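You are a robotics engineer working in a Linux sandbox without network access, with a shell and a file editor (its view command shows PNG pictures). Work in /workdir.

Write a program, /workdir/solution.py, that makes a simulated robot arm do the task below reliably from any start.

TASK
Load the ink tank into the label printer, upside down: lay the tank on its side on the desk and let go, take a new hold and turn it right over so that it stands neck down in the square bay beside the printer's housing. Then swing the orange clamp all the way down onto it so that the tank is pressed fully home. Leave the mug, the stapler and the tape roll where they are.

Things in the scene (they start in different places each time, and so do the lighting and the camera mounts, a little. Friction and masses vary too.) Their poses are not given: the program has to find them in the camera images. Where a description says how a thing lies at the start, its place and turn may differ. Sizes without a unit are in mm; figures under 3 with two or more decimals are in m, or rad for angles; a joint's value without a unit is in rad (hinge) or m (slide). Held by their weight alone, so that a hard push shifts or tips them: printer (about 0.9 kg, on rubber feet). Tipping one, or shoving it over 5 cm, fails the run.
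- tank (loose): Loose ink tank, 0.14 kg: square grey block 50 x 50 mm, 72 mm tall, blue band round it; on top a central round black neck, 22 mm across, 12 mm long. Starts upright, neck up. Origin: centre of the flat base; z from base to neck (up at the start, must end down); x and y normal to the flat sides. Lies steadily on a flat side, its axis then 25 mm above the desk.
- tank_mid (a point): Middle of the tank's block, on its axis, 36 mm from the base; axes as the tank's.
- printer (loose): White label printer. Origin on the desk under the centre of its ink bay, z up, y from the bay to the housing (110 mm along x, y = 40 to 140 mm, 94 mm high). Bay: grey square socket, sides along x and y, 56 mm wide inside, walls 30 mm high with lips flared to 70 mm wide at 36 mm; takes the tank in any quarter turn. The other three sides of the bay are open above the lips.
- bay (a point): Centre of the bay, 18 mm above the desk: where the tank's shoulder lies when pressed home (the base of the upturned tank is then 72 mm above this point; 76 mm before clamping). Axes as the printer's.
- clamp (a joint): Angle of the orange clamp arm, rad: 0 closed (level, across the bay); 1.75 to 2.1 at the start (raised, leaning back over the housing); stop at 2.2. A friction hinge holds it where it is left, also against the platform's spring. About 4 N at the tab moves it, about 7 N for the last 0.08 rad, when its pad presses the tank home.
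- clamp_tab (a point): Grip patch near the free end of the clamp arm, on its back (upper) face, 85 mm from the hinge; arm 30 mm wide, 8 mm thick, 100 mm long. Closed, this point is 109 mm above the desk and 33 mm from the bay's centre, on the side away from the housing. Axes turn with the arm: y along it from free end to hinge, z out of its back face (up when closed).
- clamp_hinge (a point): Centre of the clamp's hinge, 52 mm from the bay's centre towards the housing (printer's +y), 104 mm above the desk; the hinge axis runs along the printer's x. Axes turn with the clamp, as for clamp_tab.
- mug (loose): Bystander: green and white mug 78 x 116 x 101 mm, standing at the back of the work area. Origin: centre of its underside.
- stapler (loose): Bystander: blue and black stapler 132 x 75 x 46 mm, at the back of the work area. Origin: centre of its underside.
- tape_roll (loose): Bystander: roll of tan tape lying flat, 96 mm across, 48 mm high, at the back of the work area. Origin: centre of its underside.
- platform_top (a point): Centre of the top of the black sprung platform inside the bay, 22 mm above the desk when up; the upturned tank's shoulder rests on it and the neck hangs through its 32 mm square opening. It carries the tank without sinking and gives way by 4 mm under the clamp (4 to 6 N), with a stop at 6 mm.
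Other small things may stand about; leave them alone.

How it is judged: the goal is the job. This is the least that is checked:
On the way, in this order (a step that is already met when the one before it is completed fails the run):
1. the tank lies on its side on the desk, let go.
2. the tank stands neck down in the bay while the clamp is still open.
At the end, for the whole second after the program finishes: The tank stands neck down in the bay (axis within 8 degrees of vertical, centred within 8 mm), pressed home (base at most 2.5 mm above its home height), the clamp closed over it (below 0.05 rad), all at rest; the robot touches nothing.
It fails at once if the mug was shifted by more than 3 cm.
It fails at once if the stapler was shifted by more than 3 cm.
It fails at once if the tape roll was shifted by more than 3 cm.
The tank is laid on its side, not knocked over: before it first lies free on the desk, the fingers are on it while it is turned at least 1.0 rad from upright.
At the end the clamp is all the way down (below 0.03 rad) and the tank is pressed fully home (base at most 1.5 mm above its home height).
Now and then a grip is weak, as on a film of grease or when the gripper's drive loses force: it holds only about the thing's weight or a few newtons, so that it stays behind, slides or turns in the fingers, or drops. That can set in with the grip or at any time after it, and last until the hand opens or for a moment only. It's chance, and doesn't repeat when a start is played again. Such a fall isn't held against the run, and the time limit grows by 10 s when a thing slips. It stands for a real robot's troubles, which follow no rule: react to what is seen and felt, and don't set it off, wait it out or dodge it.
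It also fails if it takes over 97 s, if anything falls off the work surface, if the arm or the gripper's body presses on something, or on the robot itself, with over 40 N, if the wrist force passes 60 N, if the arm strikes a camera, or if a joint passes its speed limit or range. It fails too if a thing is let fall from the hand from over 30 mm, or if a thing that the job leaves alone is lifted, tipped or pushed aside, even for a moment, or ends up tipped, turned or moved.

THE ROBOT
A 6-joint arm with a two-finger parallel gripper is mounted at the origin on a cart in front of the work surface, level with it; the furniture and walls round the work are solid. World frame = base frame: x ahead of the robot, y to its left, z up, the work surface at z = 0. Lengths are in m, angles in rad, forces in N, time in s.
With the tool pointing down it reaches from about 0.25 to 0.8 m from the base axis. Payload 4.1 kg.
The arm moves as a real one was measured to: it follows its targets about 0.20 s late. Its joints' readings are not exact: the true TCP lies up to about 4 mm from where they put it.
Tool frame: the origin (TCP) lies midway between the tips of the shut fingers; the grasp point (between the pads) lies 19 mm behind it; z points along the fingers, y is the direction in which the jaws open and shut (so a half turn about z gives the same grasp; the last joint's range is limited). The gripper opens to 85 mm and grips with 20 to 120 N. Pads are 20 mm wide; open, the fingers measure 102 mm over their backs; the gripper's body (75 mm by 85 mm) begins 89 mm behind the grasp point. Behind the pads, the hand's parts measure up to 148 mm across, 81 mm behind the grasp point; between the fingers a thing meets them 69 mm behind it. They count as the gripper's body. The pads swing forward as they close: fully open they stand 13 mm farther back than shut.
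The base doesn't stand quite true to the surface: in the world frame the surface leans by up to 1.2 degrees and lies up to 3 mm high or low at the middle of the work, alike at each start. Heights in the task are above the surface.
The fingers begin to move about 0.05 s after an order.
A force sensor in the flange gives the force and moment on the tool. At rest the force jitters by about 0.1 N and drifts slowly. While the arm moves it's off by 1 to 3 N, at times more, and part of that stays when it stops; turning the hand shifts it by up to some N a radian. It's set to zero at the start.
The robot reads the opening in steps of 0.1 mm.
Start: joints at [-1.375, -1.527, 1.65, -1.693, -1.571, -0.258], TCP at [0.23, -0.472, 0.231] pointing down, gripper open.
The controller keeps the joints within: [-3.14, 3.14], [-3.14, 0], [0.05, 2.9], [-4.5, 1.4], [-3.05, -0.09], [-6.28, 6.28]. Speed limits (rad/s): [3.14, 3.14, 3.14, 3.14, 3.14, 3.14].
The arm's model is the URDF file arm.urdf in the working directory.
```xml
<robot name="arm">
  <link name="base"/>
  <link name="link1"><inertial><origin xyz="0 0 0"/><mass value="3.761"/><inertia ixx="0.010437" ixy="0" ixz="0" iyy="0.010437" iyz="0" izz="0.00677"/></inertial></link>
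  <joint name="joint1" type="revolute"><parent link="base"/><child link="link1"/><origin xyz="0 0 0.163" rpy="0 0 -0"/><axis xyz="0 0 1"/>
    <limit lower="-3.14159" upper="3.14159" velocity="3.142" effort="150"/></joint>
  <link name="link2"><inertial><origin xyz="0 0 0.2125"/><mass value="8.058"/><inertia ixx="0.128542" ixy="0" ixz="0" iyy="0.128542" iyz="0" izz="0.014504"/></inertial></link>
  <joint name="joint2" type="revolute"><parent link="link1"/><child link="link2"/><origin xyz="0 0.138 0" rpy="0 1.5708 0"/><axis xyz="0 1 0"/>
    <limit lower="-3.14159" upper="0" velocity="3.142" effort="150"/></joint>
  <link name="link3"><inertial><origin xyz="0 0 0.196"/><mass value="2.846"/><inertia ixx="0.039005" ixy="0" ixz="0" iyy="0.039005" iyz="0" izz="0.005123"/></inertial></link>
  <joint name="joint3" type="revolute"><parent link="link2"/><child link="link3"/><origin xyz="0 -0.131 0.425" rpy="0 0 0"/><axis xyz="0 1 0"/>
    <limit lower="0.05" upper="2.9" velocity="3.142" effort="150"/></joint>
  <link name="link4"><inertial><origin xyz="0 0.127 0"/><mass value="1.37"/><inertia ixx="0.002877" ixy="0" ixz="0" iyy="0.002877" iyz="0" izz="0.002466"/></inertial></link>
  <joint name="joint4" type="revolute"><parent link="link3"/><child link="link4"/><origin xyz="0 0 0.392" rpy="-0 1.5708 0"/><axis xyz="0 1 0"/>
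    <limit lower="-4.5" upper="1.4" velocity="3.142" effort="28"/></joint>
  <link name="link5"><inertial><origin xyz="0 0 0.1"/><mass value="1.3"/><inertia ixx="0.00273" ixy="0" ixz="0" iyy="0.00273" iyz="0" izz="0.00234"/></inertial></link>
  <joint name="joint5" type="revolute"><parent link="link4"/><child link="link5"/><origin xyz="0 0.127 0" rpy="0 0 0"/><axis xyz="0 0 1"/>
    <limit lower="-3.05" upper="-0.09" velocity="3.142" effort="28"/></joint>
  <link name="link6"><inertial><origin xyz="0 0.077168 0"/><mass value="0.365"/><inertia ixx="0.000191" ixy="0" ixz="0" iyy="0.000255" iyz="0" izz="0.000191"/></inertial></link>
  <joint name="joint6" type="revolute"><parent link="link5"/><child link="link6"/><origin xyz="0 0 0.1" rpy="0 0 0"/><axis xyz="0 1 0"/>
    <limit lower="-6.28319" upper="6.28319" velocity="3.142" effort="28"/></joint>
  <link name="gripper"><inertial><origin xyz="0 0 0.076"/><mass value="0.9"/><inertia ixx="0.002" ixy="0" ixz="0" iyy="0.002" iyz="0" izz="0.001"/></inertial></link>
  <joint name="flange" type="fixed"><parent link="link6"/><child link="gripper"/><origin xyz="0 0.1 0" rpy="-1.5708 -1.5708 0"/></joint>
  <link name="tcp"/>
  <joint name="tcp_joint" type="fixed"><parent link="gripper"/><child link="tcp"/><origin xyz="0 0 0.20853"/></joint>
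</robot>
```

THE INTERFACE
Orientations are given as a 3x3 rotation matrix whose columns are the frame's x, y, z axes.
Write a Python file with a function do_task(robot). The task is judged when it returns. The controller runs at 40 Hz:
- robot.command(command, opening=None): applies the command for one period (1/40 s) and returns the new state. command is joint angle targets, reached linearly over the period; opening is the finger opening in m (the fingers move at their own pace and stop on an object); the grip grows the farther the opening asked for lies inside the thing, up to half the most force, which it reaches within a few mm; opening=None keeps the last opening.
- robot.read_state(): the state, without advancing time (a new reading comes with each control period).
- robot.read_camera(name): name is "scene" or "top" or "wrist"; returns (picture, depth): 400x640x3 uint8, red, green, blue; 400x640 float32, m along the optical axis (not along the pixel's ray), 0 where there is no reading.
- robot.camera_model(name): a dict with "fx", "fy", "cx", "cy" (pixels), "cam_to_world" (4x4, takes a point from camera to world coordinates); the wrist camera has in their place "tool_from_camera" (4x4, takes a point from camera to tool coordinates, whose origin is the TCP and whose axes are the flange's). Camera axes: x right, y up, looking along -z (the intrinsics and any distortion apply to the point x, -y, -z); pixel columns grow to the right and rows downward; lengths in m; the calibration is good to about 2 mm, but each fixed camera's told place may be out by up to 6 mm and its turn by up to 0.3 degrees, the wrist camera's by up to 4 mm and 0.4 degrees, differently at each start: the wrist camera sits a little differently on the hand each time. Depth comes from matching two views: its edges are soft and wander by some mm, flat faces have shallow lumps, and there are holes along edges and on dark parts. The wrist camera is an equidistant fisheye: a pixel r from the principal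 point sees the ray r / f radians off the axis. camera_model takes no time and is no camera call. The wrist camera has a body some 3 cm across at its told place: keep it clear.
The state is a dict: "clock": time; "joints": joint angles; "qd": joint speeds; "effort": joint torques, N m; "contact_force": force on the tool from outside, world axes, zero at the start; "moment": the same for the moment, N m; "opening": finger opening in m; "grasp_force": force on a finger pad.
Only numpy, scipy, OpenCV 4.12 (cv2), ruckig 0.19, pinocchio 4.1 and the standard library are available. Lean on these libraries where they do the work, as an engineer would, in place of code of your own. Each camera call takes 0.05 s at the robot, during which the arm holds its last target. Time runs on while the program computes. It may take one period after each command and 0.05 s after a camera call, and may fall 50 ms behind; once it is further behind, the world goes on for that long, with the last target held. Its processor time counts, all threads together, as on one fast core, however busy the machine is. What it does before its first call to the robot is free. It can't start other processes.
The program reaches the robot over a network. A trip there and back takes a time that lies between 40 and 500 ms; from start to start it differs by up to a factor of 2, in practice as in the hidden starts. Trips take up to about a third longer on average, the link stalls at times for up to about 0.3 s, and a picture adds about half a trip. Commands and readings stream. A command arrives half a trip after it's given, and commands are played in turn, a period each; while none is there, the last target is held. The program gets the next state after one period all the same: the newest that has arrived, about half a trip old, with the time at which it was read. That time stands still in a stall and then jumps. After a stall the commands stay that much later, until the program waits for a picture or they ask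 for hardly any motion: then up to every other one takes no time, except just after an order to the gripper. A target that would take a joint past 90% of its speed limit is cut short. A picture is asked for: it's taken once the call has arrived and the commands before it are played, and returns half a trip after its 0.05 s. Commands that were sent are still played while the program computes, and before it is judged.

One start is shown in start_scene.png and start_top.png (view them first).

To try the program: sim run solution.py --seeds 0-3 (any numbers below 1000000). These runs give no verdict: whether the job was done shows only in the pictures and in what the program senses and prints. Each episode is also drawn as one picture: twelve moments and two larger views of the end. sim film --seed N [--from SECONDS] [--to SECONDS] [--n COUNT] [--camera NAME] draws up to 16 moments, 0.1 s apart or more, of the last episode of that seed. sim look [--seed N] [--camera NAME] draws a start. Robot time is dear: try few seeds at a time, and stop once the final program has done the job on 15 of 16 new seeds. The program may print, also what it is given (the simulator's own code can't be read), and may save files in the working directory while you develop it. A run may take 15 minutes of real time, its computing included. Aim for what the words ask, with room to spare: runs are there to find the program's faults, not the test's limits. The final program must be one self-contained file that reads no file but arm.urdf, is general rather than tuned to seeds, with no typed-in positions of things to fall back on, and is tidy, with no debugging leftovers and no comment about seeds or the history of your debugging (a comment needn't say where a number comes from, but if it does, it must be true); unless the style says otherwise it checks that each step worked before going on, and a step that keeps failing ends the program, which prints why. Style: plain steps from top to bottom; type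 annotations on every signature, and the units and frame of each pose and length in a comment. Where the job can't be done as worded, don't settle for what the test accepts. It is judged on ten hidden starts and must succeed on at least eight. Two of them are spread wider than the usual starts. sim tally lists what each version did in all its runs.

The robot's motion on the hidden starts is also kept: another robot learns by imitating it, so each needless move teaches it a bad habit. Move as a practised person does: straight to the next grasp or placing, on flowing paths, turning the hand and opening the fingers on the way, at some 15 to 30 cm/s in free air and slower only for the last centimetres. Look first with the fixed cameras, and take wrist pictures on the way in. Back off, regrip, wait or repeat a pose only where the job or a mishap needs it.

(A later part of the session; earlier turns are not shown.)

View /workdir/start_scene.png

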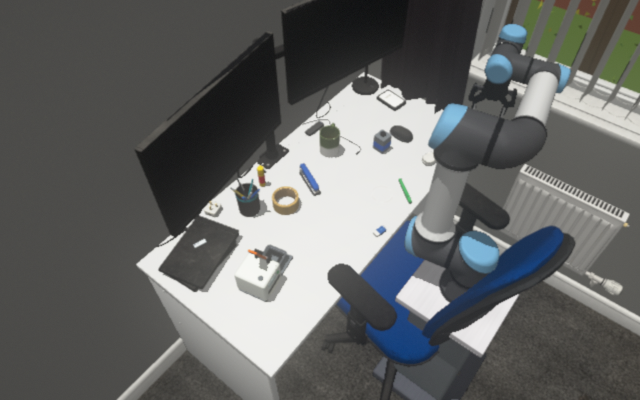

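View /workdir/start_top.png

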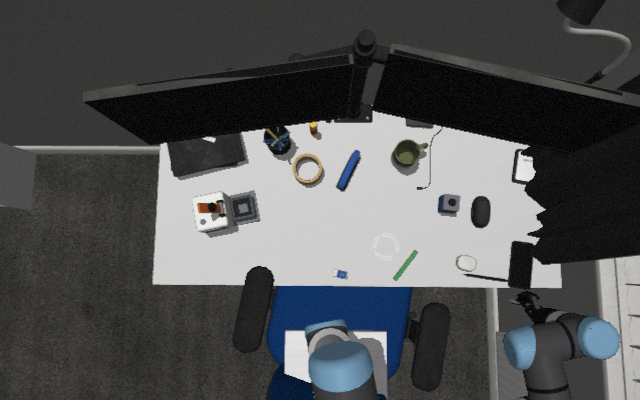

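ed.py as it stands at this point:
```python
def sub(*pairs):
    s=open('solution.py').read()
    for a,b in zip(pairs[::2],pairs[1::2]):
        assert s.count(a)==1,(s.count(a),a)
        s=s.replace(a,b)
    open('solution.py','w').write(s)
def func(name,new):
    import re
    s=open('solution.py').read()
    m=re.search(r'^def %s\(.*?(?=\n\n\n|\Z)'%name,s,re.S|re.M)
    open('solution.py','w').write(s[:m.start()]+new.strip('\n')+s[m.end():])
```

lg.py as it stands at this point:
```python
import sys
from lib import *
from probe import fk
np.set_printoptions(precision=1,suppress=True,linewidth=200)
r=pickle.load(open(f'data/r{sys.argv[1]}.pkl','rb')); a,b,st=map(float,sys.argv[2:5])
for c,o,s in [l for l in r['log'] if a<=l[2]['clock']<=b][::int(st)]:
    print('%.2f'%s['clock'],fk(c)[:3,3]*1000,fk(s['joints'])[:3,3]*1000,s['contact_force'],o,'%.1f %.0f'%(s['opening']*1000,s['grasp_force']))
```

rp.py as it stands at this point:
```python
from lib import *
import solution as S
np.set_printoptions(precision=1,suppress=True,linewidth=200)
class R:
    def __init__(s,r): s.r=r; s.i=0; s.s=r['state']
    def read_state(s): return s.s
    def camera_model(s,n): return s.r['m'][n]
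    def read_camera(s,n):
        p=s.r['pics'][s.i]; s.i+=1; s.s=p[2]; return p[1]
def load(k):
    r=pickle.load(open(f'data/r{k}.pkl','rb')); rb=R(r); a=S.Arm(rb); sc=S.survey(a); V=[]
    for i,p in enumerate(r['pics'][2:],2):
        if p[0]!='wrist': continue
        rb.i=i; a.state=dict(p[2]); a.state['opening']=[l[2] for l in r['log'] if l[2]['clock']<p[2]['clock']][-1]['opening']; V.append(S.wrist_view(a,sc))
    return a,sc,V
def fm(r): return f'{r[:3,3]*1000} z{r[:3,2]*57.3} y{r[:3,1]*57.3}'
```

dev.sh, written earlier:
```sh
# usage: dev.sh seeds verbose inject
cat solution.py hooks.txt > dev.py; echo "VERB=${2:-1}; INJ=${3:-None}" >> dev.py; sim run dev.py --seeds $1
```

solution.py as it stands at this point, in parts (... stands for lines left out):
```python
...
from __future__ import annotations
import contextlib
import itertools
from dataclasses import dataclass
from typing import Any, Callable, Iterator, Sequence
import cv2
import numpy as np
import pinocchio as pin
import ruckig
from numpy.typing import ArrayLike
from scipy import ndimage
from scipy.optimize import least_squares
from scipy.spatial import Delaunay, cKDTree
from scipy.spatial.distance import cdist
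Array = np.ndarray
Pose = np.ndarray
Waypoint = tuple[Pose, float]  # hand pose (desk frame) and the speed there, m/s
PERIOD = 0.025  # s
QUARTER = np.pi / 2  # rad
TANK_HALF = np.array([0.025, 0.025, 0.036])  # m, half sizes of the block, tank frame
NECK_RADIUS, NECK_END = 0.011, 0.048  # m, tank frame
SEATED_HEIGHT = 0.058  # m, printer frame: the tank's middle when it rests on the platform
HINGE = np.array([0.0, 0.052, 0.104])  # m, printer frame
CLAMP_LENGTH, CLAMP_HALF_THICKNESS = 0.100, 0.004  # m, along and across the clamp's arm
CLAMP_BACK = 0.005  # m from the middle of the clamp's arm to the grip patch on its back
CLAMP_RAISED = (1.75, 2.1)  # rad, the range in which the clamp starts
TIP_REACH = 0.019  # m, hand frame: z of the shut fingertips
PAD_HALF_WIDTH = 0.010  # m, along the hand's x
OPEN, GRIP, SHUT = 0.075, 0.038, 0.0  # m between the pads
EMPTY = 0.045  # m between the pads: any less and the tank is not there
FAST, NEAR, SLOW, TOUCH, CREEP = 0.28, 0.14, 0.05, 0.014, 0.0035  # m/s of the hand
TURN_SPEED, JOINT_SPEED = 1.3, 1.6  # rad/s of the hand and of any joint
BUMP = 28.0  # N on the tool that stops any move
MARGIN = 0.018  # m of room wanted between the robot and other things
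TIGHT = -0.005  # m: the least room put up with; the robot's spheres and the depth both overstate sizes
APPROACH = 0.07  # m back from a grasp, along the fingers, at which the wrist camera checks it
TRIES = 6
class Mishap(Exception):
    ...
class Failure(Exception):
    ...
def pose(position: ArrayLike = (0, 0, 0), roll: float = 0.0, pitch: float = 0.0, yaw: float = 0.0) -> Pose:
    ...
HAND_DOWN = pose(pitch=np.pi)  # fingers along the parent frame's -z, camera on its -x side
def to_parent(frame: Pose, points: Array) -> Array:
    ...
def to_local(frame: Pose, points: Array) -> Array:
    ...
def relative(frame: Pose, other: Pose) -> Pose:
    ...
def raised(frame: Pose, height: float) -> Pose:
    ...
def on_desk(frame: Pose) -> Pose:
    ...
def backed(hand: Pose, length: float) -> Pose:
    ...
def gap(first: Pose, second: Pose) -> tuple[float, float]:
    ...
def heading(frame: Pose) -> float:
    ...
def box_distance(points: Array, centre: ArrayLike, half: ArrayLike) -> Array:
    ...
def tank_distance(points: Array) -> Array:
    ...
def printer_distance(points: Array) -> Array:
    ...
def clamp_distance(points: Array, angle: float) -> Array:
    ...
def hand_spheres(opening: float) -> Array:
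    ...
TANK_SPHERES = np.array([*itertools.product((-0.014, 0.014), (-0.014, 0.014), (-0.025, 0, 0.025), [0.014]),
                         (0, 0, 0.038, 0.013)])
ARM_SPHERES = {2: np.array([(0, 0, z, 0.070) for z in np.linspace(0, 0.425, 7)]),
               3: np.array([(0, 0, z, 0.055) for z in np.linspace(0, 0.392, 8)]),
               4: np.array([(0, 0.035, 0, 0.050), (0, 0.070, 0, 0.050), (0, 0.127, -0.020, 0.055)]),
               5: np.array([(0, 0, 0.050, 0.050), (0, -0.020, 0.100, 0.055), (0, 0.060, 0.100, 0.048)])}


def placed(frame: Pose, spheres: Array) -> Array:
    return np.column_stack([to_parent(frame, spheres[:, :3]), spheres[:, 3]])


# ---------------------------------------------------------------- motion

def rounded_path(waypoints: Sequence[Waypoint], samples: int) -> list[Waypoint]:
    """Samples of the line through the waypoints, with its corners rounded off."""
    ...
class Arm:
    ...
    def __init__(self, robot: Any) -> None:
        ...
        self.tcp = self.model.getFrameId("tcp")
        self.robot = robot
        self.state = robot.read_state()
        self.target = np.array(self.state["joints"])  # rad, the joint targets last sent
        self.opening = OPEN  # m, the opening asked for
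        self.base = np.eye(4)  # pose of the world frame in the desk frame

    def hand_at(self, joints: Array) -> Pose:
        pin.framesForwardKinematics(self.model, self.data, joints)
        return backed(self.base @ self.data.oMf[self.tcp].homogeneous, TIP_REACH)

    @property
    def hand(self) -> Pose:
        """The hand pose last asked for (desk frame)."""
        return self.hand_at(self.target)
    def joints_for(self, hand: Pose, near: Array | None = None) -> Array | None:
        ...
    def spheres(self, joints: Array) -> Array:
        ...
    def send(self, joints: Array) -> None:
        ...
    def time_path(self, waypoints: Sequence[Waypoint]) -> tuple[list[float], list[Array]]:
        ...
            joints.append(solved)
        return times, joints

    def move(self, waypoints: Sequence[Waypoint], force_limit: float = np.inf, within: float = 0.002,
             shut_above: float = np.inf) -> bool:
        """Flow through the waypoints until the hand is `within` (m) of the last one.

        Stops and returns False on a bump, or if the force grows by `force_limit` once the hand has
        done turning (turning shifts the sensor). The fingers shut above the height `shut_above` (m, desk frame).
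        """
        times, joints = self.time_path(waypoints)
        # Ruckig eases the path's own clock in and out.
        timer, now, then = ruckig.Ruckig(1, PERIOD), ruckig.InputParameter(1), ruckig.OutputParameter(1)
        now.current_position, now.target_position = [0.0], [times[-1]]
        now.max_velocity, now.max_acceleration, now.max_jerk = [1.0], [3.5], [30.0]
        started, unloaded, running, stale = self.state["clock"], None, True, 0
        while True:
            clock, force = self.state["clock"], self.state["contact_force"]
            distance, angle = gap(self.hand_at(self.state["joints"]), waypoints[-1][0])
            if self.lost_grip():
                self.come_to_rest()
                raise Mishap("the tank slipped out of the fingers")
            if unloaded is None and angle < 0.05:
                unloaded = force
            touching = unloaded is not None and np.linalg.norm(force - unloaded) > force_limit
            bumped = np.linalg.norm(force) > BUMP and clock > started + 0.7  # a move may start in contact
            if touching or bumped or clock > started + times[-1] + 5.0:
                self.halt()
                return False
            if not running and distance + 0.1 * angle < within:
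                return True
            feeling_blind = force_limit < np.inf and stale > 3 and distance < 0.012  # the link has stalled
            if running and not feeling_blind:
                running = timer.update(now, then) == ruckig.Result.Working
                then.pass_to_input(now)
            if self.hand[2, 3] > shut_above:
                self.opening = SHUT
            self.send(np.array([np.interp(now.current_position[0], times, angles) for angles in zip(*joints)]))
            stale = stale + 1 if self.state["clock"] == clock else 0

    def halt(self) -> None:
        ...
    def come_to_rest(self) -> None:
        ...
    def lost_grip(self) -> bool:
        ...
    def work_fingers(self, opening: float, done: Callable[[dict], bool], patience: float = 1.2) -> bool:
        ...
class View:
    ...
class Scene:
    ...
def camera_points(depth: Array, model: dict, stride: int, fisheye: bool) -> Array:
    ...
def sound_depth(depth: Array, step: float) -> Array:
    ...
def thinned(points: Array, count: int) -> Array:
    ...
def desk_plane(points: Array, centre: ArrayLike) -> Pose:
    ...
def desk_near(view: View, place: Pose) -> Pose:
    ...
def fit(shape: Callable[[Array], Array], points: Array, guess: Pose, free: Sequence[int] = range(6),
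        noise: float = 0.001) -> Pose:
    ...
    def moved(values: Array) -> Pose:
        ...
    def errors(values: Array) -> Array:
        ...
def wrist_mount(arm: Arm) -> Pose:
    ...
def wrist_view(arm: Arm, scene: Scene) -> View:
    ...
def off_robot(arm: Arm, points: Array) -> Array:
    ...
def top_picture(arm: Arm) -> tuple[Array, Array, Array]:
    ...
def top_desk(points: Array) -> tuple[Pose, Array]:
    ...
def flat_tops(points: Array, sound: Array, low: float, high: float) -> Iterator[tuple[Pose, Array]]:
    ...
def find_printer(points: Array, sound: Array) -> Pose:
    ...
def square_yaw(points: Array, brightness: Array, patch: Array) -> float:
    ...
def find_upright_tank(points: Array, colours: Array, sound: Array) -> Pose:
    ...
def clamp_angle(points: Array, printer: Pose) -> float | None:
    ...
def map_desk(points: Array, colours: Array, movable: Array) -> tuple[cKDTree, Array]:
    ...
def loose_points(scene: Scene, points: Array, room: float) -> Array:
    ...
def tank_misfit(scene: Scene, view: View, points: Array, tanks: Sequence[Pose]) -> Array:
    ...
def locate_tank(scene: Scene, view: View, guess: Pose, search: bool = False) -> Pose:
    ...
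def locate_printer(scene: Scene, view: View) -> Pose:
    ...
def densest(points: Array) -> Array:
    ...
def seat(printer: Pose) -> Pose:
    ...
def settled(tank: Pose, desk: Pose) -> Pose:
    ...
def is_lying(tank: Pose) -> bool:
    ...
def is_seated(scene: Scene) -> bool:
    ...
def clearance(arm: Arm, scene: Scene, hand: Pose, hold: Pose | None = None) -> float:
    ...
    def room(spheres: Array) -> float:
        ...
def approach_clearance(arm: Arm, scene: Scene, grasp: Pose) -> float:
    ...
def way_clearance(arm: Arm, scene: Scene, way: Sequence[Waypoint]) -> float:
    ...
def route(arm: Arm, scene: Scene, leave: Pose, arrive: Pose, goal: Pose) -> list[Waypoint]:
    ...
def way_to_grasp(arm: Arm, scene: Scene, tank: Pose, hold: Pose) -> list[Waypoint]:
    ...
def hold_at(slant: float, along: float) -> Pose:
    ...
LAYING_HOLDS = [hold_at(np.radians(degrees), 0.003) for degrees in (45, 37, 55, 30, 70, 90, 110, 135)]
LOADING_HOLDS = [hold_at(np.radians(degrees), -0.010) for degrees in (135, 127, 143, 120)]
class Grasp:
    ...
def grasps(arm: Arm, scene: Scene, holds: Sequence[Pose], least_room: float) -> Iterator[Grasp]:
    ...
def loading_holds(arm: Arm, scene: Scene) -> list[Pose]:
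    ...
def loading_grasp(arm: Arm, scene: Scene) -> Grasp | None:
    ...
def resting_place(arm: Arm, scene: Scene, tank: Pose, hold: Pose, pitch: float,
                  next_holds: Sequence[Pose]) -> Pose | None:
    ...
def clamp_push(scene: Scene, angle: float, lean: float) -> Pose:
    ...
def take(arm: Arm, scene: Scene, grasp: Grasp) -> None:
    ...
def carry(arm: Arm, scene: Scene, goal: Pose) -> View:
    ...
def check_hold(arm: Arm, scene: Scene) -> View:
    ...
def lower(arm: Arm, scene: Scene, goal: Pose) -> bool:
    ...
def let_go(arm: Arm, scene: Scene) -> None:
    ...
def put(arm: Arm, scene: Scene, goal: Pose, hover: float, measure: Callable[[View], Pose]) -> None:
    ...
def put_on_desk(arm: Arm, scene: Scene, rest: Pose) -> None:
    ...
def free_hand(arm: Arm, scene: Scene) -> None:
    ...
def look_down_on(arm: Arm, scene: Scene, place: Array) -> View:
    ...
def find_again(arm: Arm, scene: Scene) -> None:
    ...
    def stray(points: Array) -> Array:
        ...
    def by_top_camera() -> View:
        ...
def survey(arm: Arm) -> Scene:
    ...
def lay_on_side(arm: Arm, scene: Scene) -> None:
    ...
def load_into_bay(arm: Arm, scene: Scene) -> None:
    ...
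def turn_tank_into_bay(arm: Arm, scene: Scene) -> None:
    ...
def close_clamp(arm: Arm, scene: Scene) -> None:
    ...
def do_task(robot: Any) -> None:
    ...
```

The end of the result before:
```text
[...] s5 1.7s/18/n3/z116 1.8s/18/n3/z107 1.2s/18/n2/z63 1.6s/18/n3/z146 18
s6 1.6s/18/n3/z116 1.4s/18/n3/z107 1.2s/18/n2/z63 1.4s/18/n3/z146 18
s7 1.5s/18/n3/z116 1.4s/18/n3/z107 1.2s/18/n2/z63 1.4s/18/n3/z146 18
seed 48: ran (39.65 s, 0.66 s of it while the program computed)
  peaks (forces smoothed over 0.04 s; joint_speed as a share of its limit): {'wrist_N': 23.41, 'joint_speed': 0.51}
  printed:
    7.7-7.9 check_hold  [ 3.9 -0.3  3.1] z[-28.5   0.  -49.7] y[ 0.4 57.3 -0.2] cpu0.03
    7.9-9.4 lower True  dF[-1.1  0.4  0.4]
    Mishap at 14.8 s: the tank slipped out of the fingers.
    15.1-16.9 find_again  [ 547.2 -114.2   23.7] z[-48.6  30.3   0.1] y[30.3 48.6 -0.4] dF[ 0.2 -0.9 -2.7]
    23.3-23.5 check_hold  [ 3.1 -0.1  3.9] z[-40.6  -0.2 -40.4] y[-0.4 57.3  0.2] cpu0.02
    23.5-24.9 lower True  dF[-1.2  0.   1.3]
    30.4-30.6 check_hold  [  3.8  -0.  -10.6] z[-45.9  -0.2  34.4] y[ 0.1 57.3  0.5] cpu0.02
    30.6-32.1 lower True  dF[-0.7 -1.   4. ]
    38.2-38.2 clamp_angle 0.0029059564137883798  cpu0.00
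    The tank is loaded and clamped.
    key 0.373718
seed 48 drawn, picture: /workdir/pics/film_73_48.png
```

```bash
cd /workdir; awk 'length>120{print FILENAME": "FNR}' solution.py; wc -l solution.py; sed -n 25,60p solution.py; sed -n '/handling the tank/,$p' solution.py
```

```text
1063 solution.py
from scipy.optimize import least_squares
from scipy.spatial import Delaunay, cKDTree
from scipy.spatial.distance import cdist

Array = np.ndarray
Pose = np.ndarray
Waypoint = tuple[Pose, float]  # hand pose (desk frame) and the speed there, m/s

PERIOD = 0.025  # s
QUARTER = np.pi / 2  # rad

TANK_HALF = np.array([0.025, 0.025, 0.036])  # m, half sizes of the block, tank frame
NECK_RADIUS, NECK_END = 0.011, 0.048  # m, tank frame
SEATED_HEIGHT = 0.058  # m, printer frame: the tank's middle when it rests on the platform
HINGE = np.array([0.0, 0.052, 0.104])  # m, printer frame
CLAMP_LENGTH, CLAMP_HALF_THICKNESS = 0.100, 0.004  # m, along and across the clamp's arm
CLAMP_BACK = 0.005  # m from the middle of the clamp's arm to the grip patch on its back
CLAMP_RAISED = (1.75, 2.1)  # rad, the range in which the clamp starts

TIP_REACH = 0.019  # m, hand frame: z of the shut fingertips
PAD_HALF_WIDTH = 0.010  # m, along the hand's x
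OPEN, GRIP, SHUT = 0.075, 0.038, 0.0  # m between the pads
EMPTY = 0.045  # m between the pads: any less and the tank is not there

FAST, NEAR, SLOW, TOUCH, CREEP = 0.28, 0.14, 0.05, 0.014, 0.0035  # m/s of the hand
TURN_SPEED, JOINT_SPEED = 1.3, 1.6  # rad/s of the hand and of any joint
BUMP = 28.0  # N on the tool that stops any move
MARGIN = 0.018  # m of room wanted between the robot and other things
TIGHT = -0.005  # m: the least room put up with; the robot's spheres and the depth both overstate sizes
APPROACH = 0.07  # m back from a grasp, along the fingers, at which the wrist camera checks it
TRIES = 6


class Mishap(Exception):
    """A step did not work, but can be tried again after a new look."""

# ---------------------------------------------------------------- handling the tank

def take(arm: Arm, scene: Scene, grasp: Grasp) -> None:
    """Go to the tank, correct the grasp by a wrist picture, and grip."""
    tank, hold = grasp.tank, grasp.hold
    arm.opening = OPEN
    if not arm.move(grasp.way):
        raise Mishap("the hand met something on its way to the tank")

    view = wrist_view(arm, scene)
    scene.tank = settled(locate_tank(scene, view, tank), desk_near(view, tank))
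    if gap(scene.tank, tank)[1] > 0.5 or clearance(arm, scene, scene.tank @ hold) < 2 * TIGHT:
        raise Mishap("the tank does not lie as the grasp needs")
    distance, angle = gap(arm.hand, scene.tank @ hold)
    if (distance > 0.0035 or angle > 0.04) and not arm.move([(scene.tank @ hold, NEAR)], 10.0, within=0.004):
        raise Mishap("the fingers met something beside the tank")

    closed = arm.work_fingers(GRIP, lambda state: state["opening"] < 2 * TANK_HALF[1] + 0.002)
    if not closed or not arm.work_fingers(GRIP, lambda state: state["grasp_force"] > 25, patience=0.15):
        raise Mishap("the fingers got no firm grip on the tank")
    scene.hold = hold


def carry(arm: Arm, scene: Scene, goal: Pose) -> View:
    """Lift the tank, turn it on the way to the pose `goal` (desk frame), and see how it sits in the hand."""
    hand = goal @ scene.hold
    if gap(arm.hand, hand)[1] < 0.1 and np.linalg.norm((arm.hand - hand)[:2, 3]) < 0.015:
        way = [(hand, NEAR)]
    else:
        way = route(arm, scene, raised(arm.hand, 0.07), raised(hand, 0.03), hand)
    if not arm.move(way):
        raise Mishap("the tank met something while it was carried")
    return check_hold(arm, scene)


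def check_hold(arm: Arm, scene: Scene) -> View:
    """Take a wrist picture and measure the hold anew."""
    view = wrist_view(arm, scene)
    scene.tank = locate_tank(scene, view, view.hand @ np.linalg.inv(scene.hold))
    seen = relative(scene.tank, view.hand)
    # Unless it hangs by a corner, the pads keep the tank centred and square to them.
    squared = pose(seen[:3, 3] * (1, 0, 1), pitch=np.arctan2(-seen[0, 2], -seen[2, 2])) @ HAND_DOWN
    scene.hold = squared if gap(seen, squared)[1] < 0.06 else seen
    return view


def lower(arm: Arm, scene: Scene, goal: Pose) -> bool:
    """Lower the tank to the pose `goal` (desk frame); False if it is stopped short."""
    hand = goal @ scene.hold
    height = arm.hand[2, 3] - hand[2, 3]
    arm.move([(raised(hand, 0.75 * height), NEAR), (raised(hand, 0.008), SLOW), (raised(hand, 0.002), TOUCH),
              (hand, TOUCH)], force_limit=7.0, within=0.0005)
    return gap(arm.hand, hand)[0] < 0.004


def let_go(arm: Arm, scene: Scene) -> None:
    """Open the fingers and see how the tank has come to rest."""
    expected, scene.hold = arm.hand @ np.linalg.inv(scene.hold), None
    if not arm.work_fingers(OPEN, lambda state: state["opening"] > 0.056):
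        raise Failure("the fingers do not open")
    scene.tank = locate_tank(scene, wrist_view(arm, scene), expected)
    if is_lying(scene.tank):
        scene.tank, scene.laid = settled(scene.tank, np.eye(4)), True


def put(arm: Arm, scene: Scene, goal: Pose, hover: float, measure: Callable[[View], Pose]) -> None:
    """Carry the tank to `hover` (m) above the pose `goal` (desk frame), `measure` that anew, and set it there."""
    for _ in range(3):
        hold = scene.hold
        goal = measure(carry(arm, scene, raised(goal, hover)))
        if clearance(arm, scene, goal @ scene.hold) < 2 * TIGHT:
            raise Mishap("the tank has shifted too far in the fingers")
        shift, turn = gap(hold, scene.hold)
        if shift < 0.015 and turn < 0.15 and lower(arm, scene, goal):
            let_go(arm, scene)
            return
        print("The tank shifted in the fingers or was stopped short; lining it up again.")
    raise Mishap("the tank does not go down into its place")


def put_on_desk(arm: Arm, scene: Scene, rest: Pose) -> None:
    """Set the tank down at the pose `rest` (desk frame)."""
    put(arm, scene, rest, 0.045, lambda view: desk_near(view, rest) @ rest)


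def free_hand(arm: Arm, scene: Scene) -> None:
    """If the tank is still held, set it down on the face that suits the hold best."""
    if scene.hold is not None and not arm.lost_grip():
        check_hold(arm, scene)
        for pitch in sorted((-QUARTER, 0.0, QUARTER), key=lambda pitch: (pose(pitch=pitch) @ scene.hold)[2, 2]):
            rest = resting_place(arm, scene, scene.tank, scene.hold, pitch, [scene.hold])
            if rest is not None:
                put_on_desk(arm, scene, rest)
                return
        raise Failure("the tank cannot be set down as it is held")
    scene.hold = None
    arm.work_fingers(OPEN, lambda state: state["opening"] > 0.056)
    find_again(arm, scene)


def look_down_on(arm: Arm, scene: Scene, place: Array) -> View:
    """Take a wrist picture from above a place (m, desk frame)."""
    hand = pose((*place[:2], 0.17), yaw=heading(arm.hand)) @ pose((0.04, 0, 0)) @ HAND_DOWN
    options = [pose((-back, 0, up)) @ hand for back in (0, 0.05, 0.1, 0.2) for up in (0, 0.08)]
    hand = max(options, key=lambda option: clearance(arm, scene, option))
    if gap(arm.hand, hand)[0] > 0.04 or gap(arm.hand, hand)[1] > 0.1:
        rise = np.clip(hand[2, 3] - arm.hand[2, 3], 0.0, 0.1)
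        if not arm.move(route(arm, scene, raised(arm.hand, rise), hand, hand)):
            raise Mishap("the hand met something on its way up")
    return wrist_view(arm, scene)


def find_again(arm: Arm, scene: Scene) -> None:
    """Find a lost tank: it is the thing on the desk that is neither the printer nor one of the others."""
    def stray(points: Array) -> Array:
        points = points[(points[:, 2] > 0.018) & (points[:, 2] < 0.17)]
        points = points[np.linalg.norm(points[:, :2] - last_seen[:2], axis=1) < 0.45]
        return densest(loose_points(scene, points[scene.desk_top.find_simplex(points[:, :2]) >= 0], 0.012))

    def by_top_camera() -> View:
        points, _, sound = top_picture(arm)
        points = to_local(top_desk(points[sound])[0], points[sound])
        return look_down_on(arm, scene, stray(points[off_robot(arm, points)]))

    last_seen = place = (scene.tank[:3, 3] + arm.hand[:3, 3]) / 2
    scene.tank = raised(on_desk(scene.tank), -1.0)  # out of the planner's way while its place is unknown
    for look in (lambda: wrist_view(arm, scene), lambda: look_down_on(arm, scene, place), by_top_camera):
        try:
            view = look()
            place = stray(view.points)
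            if np.linalg.norm(place[:2] - scene.printer[:2, 3]) < 0.035:
                scene.tank = locate_tank(scene, view, seat(scene.printer))
                locate_printer(scene, view)
            else:
                scene.tank = locate_tank(scene, view, pose(place - (0, 0, 0.01), pitch=QUARTER / 2), search=True)
        except Mishap:
            continue
        scene.laid = scene.laid or is_lying(scene.tank)
        return
    raise Mishap("the tank is nowhere to be seen")


# ---------------------------------------------------------------- the steps of the job

def survey(arm: Arm) -> Scene:
    """Find the desk, the printer, the tank and everything else before moving."""
    points, colours, sound = top_picture(arm)
    desk, middle = top_desk(points[sound])
    points = to_local(desk, points)
    # The camera gives the desk's lean; for its height, the base's own level is the better guide.
    arm.base = np.linalg.inv(raised(desk, -to_parent(desk, np.array([*middle, 0]))[2]))
    sound &= (np.hypot(points[..., 0], points[..., 1]) < 1.0) & (points[..., 2] > -0.014)

    printer = find_printer(points, sound)
    tank = find_upright_tank(points, colours, sound)
    clamp = clamp_angle(points.reshape(-1, 3), printer) or CLAMP_RAISED[1]

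    # Depth smears past a thing's outline, so the masks are grown by a few pixels.
    known, robot = np.zeros_like(sound), np.zeros_like(sound)
    seen = points[sound]
    on_printer = box_distance(to_local(printer, seen), (0, 0.048, 0.1), (0.055, 0.093, 0.12)) < 0.012
    on_tank = box_distance(to_local(tank, seen), 0, (*TANK_HALF[:2], NECK_END)) < 0.012
    known[sound], robot[sound] = (on_printer | on_tank) & (seen[:, 2] > 0.005), ~off_robot(arm, seen)
    sound &= ~ndimage.binary_dilation(robot, iterations=3)
    others, bare_desk = map_desk(points[sound], colours[sound], ndimage.binary_dilation(known, iterations=3)[sound])
    beside_printer = printer_distance(to_local(printer, np.pad(bare_desk, ((0, 0), (0, 1))))) < 0.07
    labels, _ = ndimage.label(sound & (points[..., 2] < 0.014))
    desk_top = Delaunay(thinned(points[labels == 1 + np.argmax(np.bincount(labels.ravel())[1:])], 1500)[:, :2])
    return Scene(tank, printer, np.clip(clamp, *CLAMP_RAISED), others, desk_top, bare_desk[~beside_printer],
                 wrist_mount(arm))


def lay_on_side(arm: Arm, scene: Scene) -> None:
    """Lay the tank on its side where there is room to take it again by its base end, and let go."""
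    for grasp in grasps(arm, scene, LAYING_HOLDS, TIGHT):
        rest = resting_place(arm, scene, grasp.tank, grasp.hold, -QUARTER, loading_holds(arm, scene)[:2])
        if rest is not None:
            break
    else:
        raise Mishap("there is no room to take the tank and lay it down")
    take(arm, scene, grasp)
    put_on_desk(arm, scene, rest)
    if not is_lying(scene.tank):
        raise Mishap("the tank does not lie on its side")


def load_into_bay(arm: Arm, scene: Scene) -> None:
    """Take the tank by its base end, turn it neck down and stand it in the bay."""
    grasp = loading_grasp(arm, scene)
    if grasp is None:
        raise Mishap("there is no room to take the tank by its base end")
    take(arm, scene, grasp)
    put(arm, scene, seat(scene.printer), 0.052, lambda view: seat(locate_printer(scene, view)))
    if not is_seated(scene):
        raise Mishap("the tank does not stand on the bay's platform")


def turn_tank_into_bay(arm: Arm, scene: Scene) -> None:
    """Lay the tank down, then load it; after a mishap, go on from wherever the tank is."""
    for attempt in range(TRIES):
        try:
            if attempt:
                free_hand(arm, scene)
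            if scene.laid and is_seated(scene):
                return
            if not scene.laid or loading_grasp(arm, scene) is None:
                lay_on_side(arm, scene)
            load_into_bay(arm, scene)
            return
        except Mishap as mishap:
            print(f"Mishap at {arm.state['clock']:.1f} s: {mishap}.")
    raise Failure(f"the tank is not in the bay after {TRIES} tries")


def close_clamp(arm: Arm, scene: Scene) -> None:
    """Reach over the clamp, draw it forward and down with the shut fingertips, and press it home."""
    for _ in range(3):
        first = scene.clamp + 0.15
        height = max(clamp_push(scene, scene.clamp, 0)[2, 3] - clamp_push(scene, first, 0)[2, 3], 0) + 0.045  # m
        overs = {lean: raised(clamp_push(scene, first, lean), height) for lean in (0.0, -0.15, 0.15, -0.3, 0.3)}
        lean, over = max(overs.items(), key=lambda option: min(clearance(arm, scene, option[1]), MARGIN / 2))
        way = [(raised(arm.hand, max(over[2, 3] - arm.hand[2, 3], 0)), FAST), (over, NEAR)]
        # The path runs a little past the closed clamp, at a creep, and ends when the stop is felt.
        way += [(clamp_push(scene, angle, lean), np.interp(angle, (0.0, 0.05, 0.5), (CREEP, TOUCH, NEAR)))
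                for angle in (*np.linspace(first, 0.1, 12), 0.04, 0.0, -0.02, -0.065)]
        arm.move(way, force_limit=15.0, shut_above=0.15)
        arm.move([(raised(arm.hand, 0.05), NEAR)])

        view = wrist_view(arm, scene)
        angle = clamp_angle(view.points, locate_printer(scene, view))
        if angle is not None and angle < 0.018:
            return
        scene.clamp = scene.clamp if angle is None else angle
    raise Failure("the clamp does not go all the way down")


def do_task(robot: Any) -> None:
    cv2.setNumThreads(1)
    arm = Arm(robot)
    try:
        scene = survey(arm)
        turn_tank_into_bay(arm, scene)
        close_clamp(arm, scene)
        print("The tank is loaded and clamped.")
    except (Failure, Mishap) as reason:
        print(f"Stopped: {reason}.")
```

```bash
cd /workdir; export OMP_NUM_THREADS=1; python3 - <<'E'
from ed import *
sub('''    view = wrist_view(arm, scene)
    scene.tank = locate_tank(scene, view, view.hand @''','''    view = wrist_view(arm, scene)
    between_pads = box_distance(to_local(view.hand, view.points), 0, (0.045, 0.020, 0.040)) < 0
    if between_pads.sum() < 30 and arm.state["grasp_force"] < 5:
        scene.hold = None
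        raise Mishap("the tank is no longer between the fingers")
    scene.tank = locate_tank(scene, view, view.hand @''',
"def close_clamp(arm: Arm, scene: Scene) -> None:\n    \"\"\"Reach over the clamp, draw it forward and down with the shut fingertips, and press it home.","def close_clamp(arm: Arm, scene: Scene) -> float:\n    \"\"\"Draw the clamp forward and down with the shut fingertips and press it home; returns its angle (rad).",
"angle < 0.018:\n            return\n","angle < 0.018:\n            return angle\n",
'''        close_clamp(arm, scene)
        print("The tank is loaded and clamped.")''','''        angle = close_clamp(arm, scene)
        print(f"The tank is loaded and the clamp is down at {angle:.3f} rad.")''',
"def placed(frame: Pose, spheres: Array) -> Array:\n","def placed(frame: Pose, spheres: Array) -> Array:\n    \"\"\"Spheres (x, y, z, radius; m) given in `frame`, taken to the frame that it is given in.\"\"\"\n",
"    def hand_at(self, joints: Array) -> Pose:\n","    def hand_at(self, joints: Array) -> Pose:\n        \"\"\"The hand pose (desk frame) at these joint angles.\"\"\"\n",
"        first = scene.clamp + 0.15\n","        first = scene.clamp + 0.15  # rad: the push begins a little behind the clamp\n")
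E
r(){ sh dev.sh $1 0 "$2" | grep -v -e '^1 run' -e '0.1-0.1'; }; r 25 "(1,0,0.7,0.0497)"; r 16 "(1,2.75,0.12,0.052)"
cat solution.py hooks.txt | sed 's/for lean in (0.0, -0.15, 0.15, -0.3, 0.3)/for lean in (-0.3,)/' > exp.py; echo "VERB=0;INJ=None">>exp.py; sim run exp.py --seeds 14
```

```text
seed 25: ran (23.68 s, 0.61 s of it while the program computed)
  peaks (forces smoothed over 0.04 s; joint_speed as a share of its limit): {'wrist_N': 22.44, 'joint_speed': 0.51}
  printed:
    Mishap at 4.4 s: the fingers got no firm grip on the tank.
    4.6-4.8 find_again  [ 379.1 -233.6   35.2] z[ 0.3  0.1 57.3] y[-40.4  40.7   0.1] cpu0.17
    8.1-8.3 check_hold  [ 4.1 -0.3  3.2] z[-34.2  -0.1 -46. ] y[-0.2 57.3  0. ] cpu0.03
    8.3-9.6 lower True  dF[ 0.3 -0.7 -0.8]
    14.6-14.8 check_hold  [  4.4  -0.2 -10.1] z[-45.9   0.   34.4] y[-0.8 57.3 -1.2] cpu0.03
    14.8-16.3 lower True  dF[-0.8 -0.3  4. ]
    22.3-22.3 clamp_angle 0.0004067097035471562  cpu0.00
    The tank is loaded and the clamp is down at 0.000 rad.
    key 0.362788
seed 25 drawn, picture: /workdir/pics/film_74_25.png
seed 16: stopped at 7.92 s: the force at the wrist passed 60 N (7.92 s, 0.3 s of it while the program computed)
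  peaks (forces smoothed over 0.04 s; joint_speed as a share of its limit): {'wrist_N': 61.57, 'joint_speed': 0.4}
  printed:
    7.1-7.3 check_hold  [4.4 0.3 3.3] z[-28.3  -0.6 -49.8] y[-0.7 57.3 -0.3] cpu0.02
    key 0.354814
seed 16 drawn, picture: /workdir/pics/film_75_16.png
seed 14: ran (23.01 s, 0.45 s of it while the program computed)
  peaks (forces smoothed over 0.04 s; joint_speed as a share of its limit): {'wrist_N': 20.34, 'joint_speed': 0.42}
  printed:
    0.2-0.2 clamp_angle 1.9606295784899335  cpu0.01
    7.0-7.2 check_hold  [ 3.7 -0.3  3.4] z[-28.5   0.2 -49.7] y[ 0.3 57.3  0.1] cpu0.02
    7.2-8.5 lower True  dF[-0.7 -0.1  4.6]
    13.5-13.7 check_hold  [  3.4  -0.6 -10.7] z[-45.9   0.5  34.3] y[-0.3 57.3 -1.2] cpu0.03
    13.7-15.1 lower True  dF[-0.5 -0.5  4.3]
    21.6-21.6 clamp_angle 0.001204330834412945  cpu0.00
    The tank is loaded and the clamp is down at 0.001 rad.
    key 0.357147
seed 14 drawn, picture: /workdir/pics/film_76_14.png
1 run
```

```bash
cd /workdir; export OMP_NUM_THREADS=1; python3 lg.py 0.354814 7.3 8 1; cat > t9.py <<'E'
from rp import *
import glob
for f in sorted(glob.glob('data/r*.pkl')):
    r=pickle.load(open(f,'rb')); L=r['log']; o=[]
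    for (n,i,t) in r['ev']:
        if n=='lower':
            F=np.array([l[2]['contact_force'] for l in L[i:i+32]]); M=np.array([l[2]['moment'] for l in L[i:i+32]]); g=[l[2]['grasp_force'] for l in L[i:i+32]]
            o.append('dF%.1f dz%.1f dM%.2f g%.0f'%(np.linalg.norm(F-F[0],axis=1).max(),abs(F-F[0])[:,2].max(),np.linalg.norm(M-M[0],axis=1).max(),min(g)))
    print(f[6:-4],o)
E
python3 t9.py; python3 lg.py 0.380789 11.9 13.5 2
```

```text
7.32 [ 536.6 -100.7   65.9] [ 536.6 -100.7   65.9] [-2.1  4.2 -3.7] 0.038 48.4 63
7.35 [ 536.6 -100.7   65.8] [ 536.6 -100.7   65.9] [-1.8  4.  -3.6] 0.038 48.4 63
7.38 [ 536.6 -100.7   65.6] [ 536.6 -100.7   65.9] [-1.7  3.8 -3.9] 0.038 48.4 63
7.39 [ 536.6 -100.7   65.2] [ 536.6 -100.7   65.9] [-1.8  4.  -4. ] 0.038 48.4 63
7.42 [ 536.6 -100.8   64.6] [ 536.6 -100.7   65.9] [-1.9  3.7 -3.9] 0.038 48.4 63
7.44 [ 536.6 -100.8   63.6] [ 536.6 -100.7   65.9] [-1.8  4.3 -4. ] 0.038 48.4 63
7.47 [ 536.5 -100.9   62.4] [ 536.6 -100.7   65.8] [-1.9  4.  -3.5] 0.038 48.4 63
7.50 [ 536.5 -101.    60.9] [ 536.6 -100.7   65.8] [-2.1  4.2 -3.8] 0.038 48.4 63
7.52 [ 536.5 -101.1   59.1] [ 536.6 -100.7   65.8] [-2.   4.  -3.7] 0.038 48.4 63
7.55 [ 536.4 -101.1   57.1] [ 536.6 -100.7   65.7] [-2.2  3.9 -3.6] 0.038 48.4 63
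7.57 [ 536.4 -101.2   54.8] [ 536.6 -100.7   65.6] [-2.1  4.  -3.7] 0.052 48.4 63
7.60 [ 536.4 -101.3   52.4] [ 536.6 -100.8   65.2] [-2.2  3.9 -2.7] 0.052 48.4 63
7.62 [ 536.4 -101.4   49.9] [ 536.6 -100.8   64.8] [-1.8  3.9 -3.1] 0.052 48.4 63
7.63 [ 536.3 -101.5   47.5] [ 536.6 -100.8   64.6] [-1.9  4.3 -3.1] 0.052 48.4 63
7.67 [ 536.3 -101.5   45.1] [ 536.6 -100.9   63.4] [-2.3  4.1 -3.3] 0.052 48.4 63
7.69 [ 536.3 -101.6   43. ] [ 536.6 -100.9   62.8] [-1.6  4.  -3.6] 0.038 49.9 10
7.72 [ 536.3 -101.6   41. ] [ 536.6 -101.    61.7] [-1.   3.9 -1.6] 0.038 51.7 0
7.74 [ 536.3 -101.7   39.3] [ 536.6 -101.    60.3] [-1.5  3.9 -1.8] 0.038 51.9 0
7.77 [ 536.3 -101.7   37.7] [ 536.6 -101.1   58.9] [-1.5  3.6 -2.2] 0.038 51.9 0
7.78 [ 536.3 -101.8   36.2] [ 536.6 -101.2   57.8] [-2.   4.1 -2.2] 0.038 51.9 0
7.83 [ 536.3 -101.8   35. ] [ 536.5 -101.3   54.9] [-5.1  4.6 -2.8] 0.038 50.6 0
7.85 [ 536.3 -101.8   33.8] [ 536.5 -101.3   53. ] [-2.2  3.2  3.1] 0.038 47.7 32
7.87 [ 536.3 -101.8   32.8] [ 536.5 -101.3   51.9] [-6.3 -2.9 26.3] 0.038 45.7 60
0.354814 ['dF31.2 dz30.0 dM7.63 g0']
0.354967 ['dF1.2 dz1.1 dM0.06 g62', 'dF1.5 dz1.3 dM0.05 g62']
0.356245 ['dF1.2 dz1.1 dM0.06 g63', 'dF1.0 dz1.0 dM0.07 g62']
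0.357147 ['dF1.6 dz0.8 dM0.06 g62', 'dF1.7 dz1.1 dM0.07 g62']
0.357362 ['dF1.4 dz1.2 dM0.07 g63', 'dF1.6 dz1.3 dM0.10 g62']
0.358319 ['dF1.4 dz1.0 dM0.06 g63', 'dF1.0 dz0.8 dM0.06 g62']
0.360911 ['dF1.1 dz1.0 dM0.06 g62', 'dF1.5 dz0.9 dM0.07 g62']
0.361948 ['dF1.6 dz1.3 dM0.06 g63', 'dF1.4 dz1.2 dM0.07 g63']
0.362788 ['dF1.2 dz1.1 dM0.06 g63', 'dF1.2 dz0.7 dM0.06 g62']
0.365141 ['dF1.1 dz0.9 dM0.05 g62', 'dF1.2 dz0.9 dM0.07 g63']
0.367022 ['dF1.6 dz1.6 dM0.04 g62', 'dF1.4 dz0.8 dM0.07 g62']
0.369325 ['dF1.1 dz0.9 dM0.07 g62', 'dF1.2 dz0.7 dM0.08 g62']
0.369969 ['dF1.1 dz0.9 dM0.07 g62', 'dF1.9 dz1.9 dM0.08 g62']
0.370357 ['dF1.5 dz1.2 dM0.05 g63']
0.373718 ['dF1.2 dz1.1 dM0.06 g64', 'dF1.0 dz0.7 dM0.08 g63', 'dF1.6 dz1.5 dM0.06 g62']
0.380789 ['dF1.5 dz1.3 dM0.06 g63', 'dF1.9 dz1.8 dM0.08 g70']
0.381007 ['dF1.3 dz0.9 dM0.05 g62', 'dF1.0 dz0.9 dM0.05 g62']
0.382114 ['dF1.6 dz0.7 dM0.06 g63', 'dF1.1 dz0.8 dM0.06 g62']
0.382279 ['dF1.0 dz0.8 dM0.07 g63', 'dF1.1 dz0.8 dM0.14 g62']
0.382984 ['dF1.2 dz0.8 dM0.07 g63', 'dF1.3 dz1.0 dM0.07 g63']
0.383326 ['dF1.5 dz1.2 dM0.06 g63']
0.385432 ['dF1.0 dz1.0 dM0.05 g63', 'dF1.1 dz0.8 dM0.06 g65']
11.90 [520.   46.8  45.9] [520.5  39.9  13.5] [-1.6  2.7  0.2] 0.038 48.1 62
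11.94 [519.3  53.2  57.4] [520.4  40.1  15.4] [-1.4  2.1 -0.4] 0.038 48.1 62
12.00 [518.4  60.6  66.8] [520.3  40.8  20.1] [-0.9  1.7 -1.6] 0.038 48.1 62
12.05 [517.5  68.1  74. ] [520.2  42.1  26. ] [-1.2  2.3 -1.2] 0.038 48.1 62
12.09 [516.6  75.5  79.7] [520.1  44.1  32.1] [-0.9  2.5 -1.9] 0.038 48.1 62
12.15 [515.7  83.   84.6] [520.   48.4  41.8] [-1.4  2.4 -0.9] 0.038 48.1 62
12.19 [514.9  90.5  88.9] [519.8  52.4  48.9] [-2.1  2.8  0.9] 0.038 48.1 62
12.24 [514.   97.9  92.7] [519.3  58.   56.9] [-1.2  1.7  0.9] 0.038 48.1 62
12.30 [513.1 105.4  96. ] [518.3  65.2  65.2] [-0.4  1.1  0.7] 0.038 48.1 62
12.35 [512.2 112.8  99. ] [517.3  71.9  71.4] [-0.5  0.2 -0.6] 0.038 48.1 62
12.40 [511.3 120.2 101.7] [516.2  78.9  76.8] [-0.6 -0.3  0.6] 0.038 48.1 62
12.44 [510.4 127.7 104.2] [515.3  84.9  80.8] [-0.5 -0.6 -0.4] 0.038 48.1 62
12.49 [509.5 135.1 106.6] [514.1  92.3  85.1] [-1.6 -0.5 -0.1] 0.038 48.1 62
12.55 [508.6 142.5 109. ] [512.7 101.   89.5] [-0.  -0.8 -0.3] 0.038 48.1 62
12.60 [507.8 149.8 111.2] [511.5 108.5  92.8] [-0.9 -0.7 -1.2] 0.038 48.1 62
12.65 [507.  157.1 113.4] [510.4 116.   95.9] [-0.4 -1.4 -1.4] 0.038 48.1 62
12.70 [506.2 164.4 115.3] [509.3 123.6  98.8] [-1.  -1.8 -1. ] 0.038 48.1 62
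12.74 [505.3 171.6 117.1] [508.4 129.9 101. ] [-1.3 -2.8 -2.1] 0.038 48.1 62
12.80 [504.5 178.8 118.5] [507.1 138.7 104. ] [-0.1 -2.2 -3.4] 0.038 48.1 62
12.85 [503.8 185.9 119.6] [506.1 146.2 106.4] [-0.1 -1.8 -3.8] 0.038 49.4 20
12.89 [503.  192.9 120.1] [505.3 152.5 108.4] [ 0.4 -2.5 -3.7] 0.038 49.6 11
12.94 [502.3 199.9 119.7] [504.3 159.9 110.5] [ 0.3 -1.7 -4. ] 0.038 47.7 70
13.00 [501.6 206.6 117.8] [503.2 168.6 112.7] [-0.5 -3.5 -4.4] 0.038 47.7 70
13.05 [500.9 212.4 113.3] [502.3 175.9 114.3] [-1.  -2.1 -5.3] 0.038 47.7 70
13.10 [500.7 215.1 108. ] [501.4 183.1 115.5] [-1.  -2.  -5.9] 0.038 47.7 70
13.15 [500.6 216.  103.9] [500.6 190.3 116.1] [-0.7 -1.8 -5.5] 0.038 47.7 70
13.19 [500.5 216.2 101.3] [500.  196.  115.8] [-0.8 -2.  -6.3] 0.038 47.7 70
13.25 [500.5 216.2 100. ] [499.6 202.9 113.8] [ 0.6 -1.1 -7.4] 0.038 47.7 70
13.29 [500.5 216.3  99.5] [499.5 206.7 111.6] [-0.2 -1.5 -8.7] 0.038 47.7 70
13.35 [500.5 216.3  99.5] [499.7 210.4 108.1] [-0.  -1.9 -9.2] 0.038 47.7 70
13.39 [500.5 216.3  99.5] [499.8 212.2 105.9] [-0.9 -1.2 -9.5] 0.038 47.7 70
13.44 [500.5 216.3  99.5] [500.  213.7 103.7] [-1.2 -2.  -9.6] 0.038 47.7 70
13.49 [500.5 216.3  99.5] [500.1 214.6 102.1] [-1.1 -1.8 -9. ] 0.038 47.7 70
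```

```bash
cd /workdir; export OMP_NUM_THREADS=1; python3 - <<'E'
from ed import *
sub('''        Stops and returns False on a bump, or if the force grows by `force_limit` once the hand has
        done turning (turning shifts the sensor). The fingers shut above the height `shut_above` (m, desk frame).
''','''        Stops and returns False on a bump. Given a `force_limit`, it also does so if the grip slackens, or
        if the force changes by that much once the hand has done turning (turning shifts the sensor).
        The fingers shut above the height `shut_above` (m, desk frame).
''',
'''        while True:
            clock, force''','''        feeling, firm_at_start = force_limit < np.inf, self.opening == GRIP and self.state["grasp_force"] > FIRM
        while True:
            clock, force''',
"            if touching or bumped or","            slackened = feeling and firm_at_start and self.state[\"grasp_force\"] < FIRM\n            if touching or bumped or slackened or",
"feeling_blind = force_limit < np.inf and","feeling_blind = feeling and",
'state["grasp_force"] > 25,','state["grasp_force"] > FIRM,',
"\n\nFAST, NEAR","\nFIRM = 25.0  # N on a pad: any less and the grip is weak\n\nFAST, NEAR","force_limit=7.0","force_limit=5.5")
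E
r(){ sh dev.sh $1 0 "$2" | grep -v -e '^1 run' -e '0.1-0.1'; }; r 16 "(1,2.75,0.12,0.052)"; r 17 "(2,3.0,0.1,0.051)"; awk 'length>120{print FNR}' solution.py
```

```text
seed 16: ran (27.08 s, 0.69 s of it while the program computed)
  peaks (forces smoothed over 0.04 s; joint_speed as a share of its limit): {'wrist_N': 22.47, 'joint_speed': 0.42}
  printed:
    Mishap at 6.3 s: the tank slipped out of the fingers.
    6.6-6.8 find_again  [563.6 -41.7  38.8] z[ 0.1 -0.2 57.3] y[11.2 56.2  0.2] cpu0.18
    11.9-12.1 check_hold  [4.3 0.3 3.3] z[-28.3  -0.5 -49.8] y[-0.7 57.3 -0.1] cpu0.03
    12.1-13.3 lower True  dF[ 0.9 -1.7 -0.7]
    18.2-18.3 check_hold  [ 3.2 -0.1 -8.7] z[-45.6  -0.6  34.7] y[-0.9 57.3 -0.2] cpu0.03
    18.3-19.8 lower True  dF[-0.7  0.1  3.2]
    25.7-25.7 clamp_angle 0.004390377835961225  cpu0.00
    The tank is loaded and the clamp is down at 0.004 rad.
    key 0.354814
seed 16 drawn, picture: /workdir/pics/film_77_16.png
seed 17: ran (24.6 s, 0.53 s of it while the program computed)
  peaks (forces smoothed over 0.04 s; joint_speed as a share of its limit): {'wrist_N': 20.66, 'joint_speed': 0.5}
  printed:
    6.5-6.7 check_hold  [ 4.5 -0.4  2.8] z[-40.4  -0.2 -40.7] y[ 0.  57.3 -0.3] cpu0.04
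    6.7-7.9 lower True  dF[-0.8 -0.4  0.7]
    13.2-13.4 check_hold  [  3.6  -0.8 -10.4] z[-40.6   0.2  40.4] y[-0.1 57.3 -0.5] cpu0.04
    13.4-13.9 lower False  dF[-0.2  0.8  2.1]
    The tank shifted in the fingers or was stopped short; lining it up again.
    14.5-14.7 check_hold  [  3.5  -0.8 -32.9] z[-41.2  -0.3  39.8] y[-0.1 57.3  0.3] cpu0.05
    The tank shifted in the fingers or was stopped short; lining it up again.
    15.7-15.8 check_hold  [  3.3  -0.2 -32.9] z[-41.2  -0.2  39.8] y[-0.  57.3  0.2] cpu0.03
    15.8-17.3 lower True  dF[-1.2 -0.1  4.7]
    23.2-23.2 clamp_angle 0.003321195276801636  cpu0.00
    The tank is loaded and the clamp is down at 0.003 rad.
    key 0.378073
seed 17 drawn, picture: /workdir/pics/film_78_17.png
```

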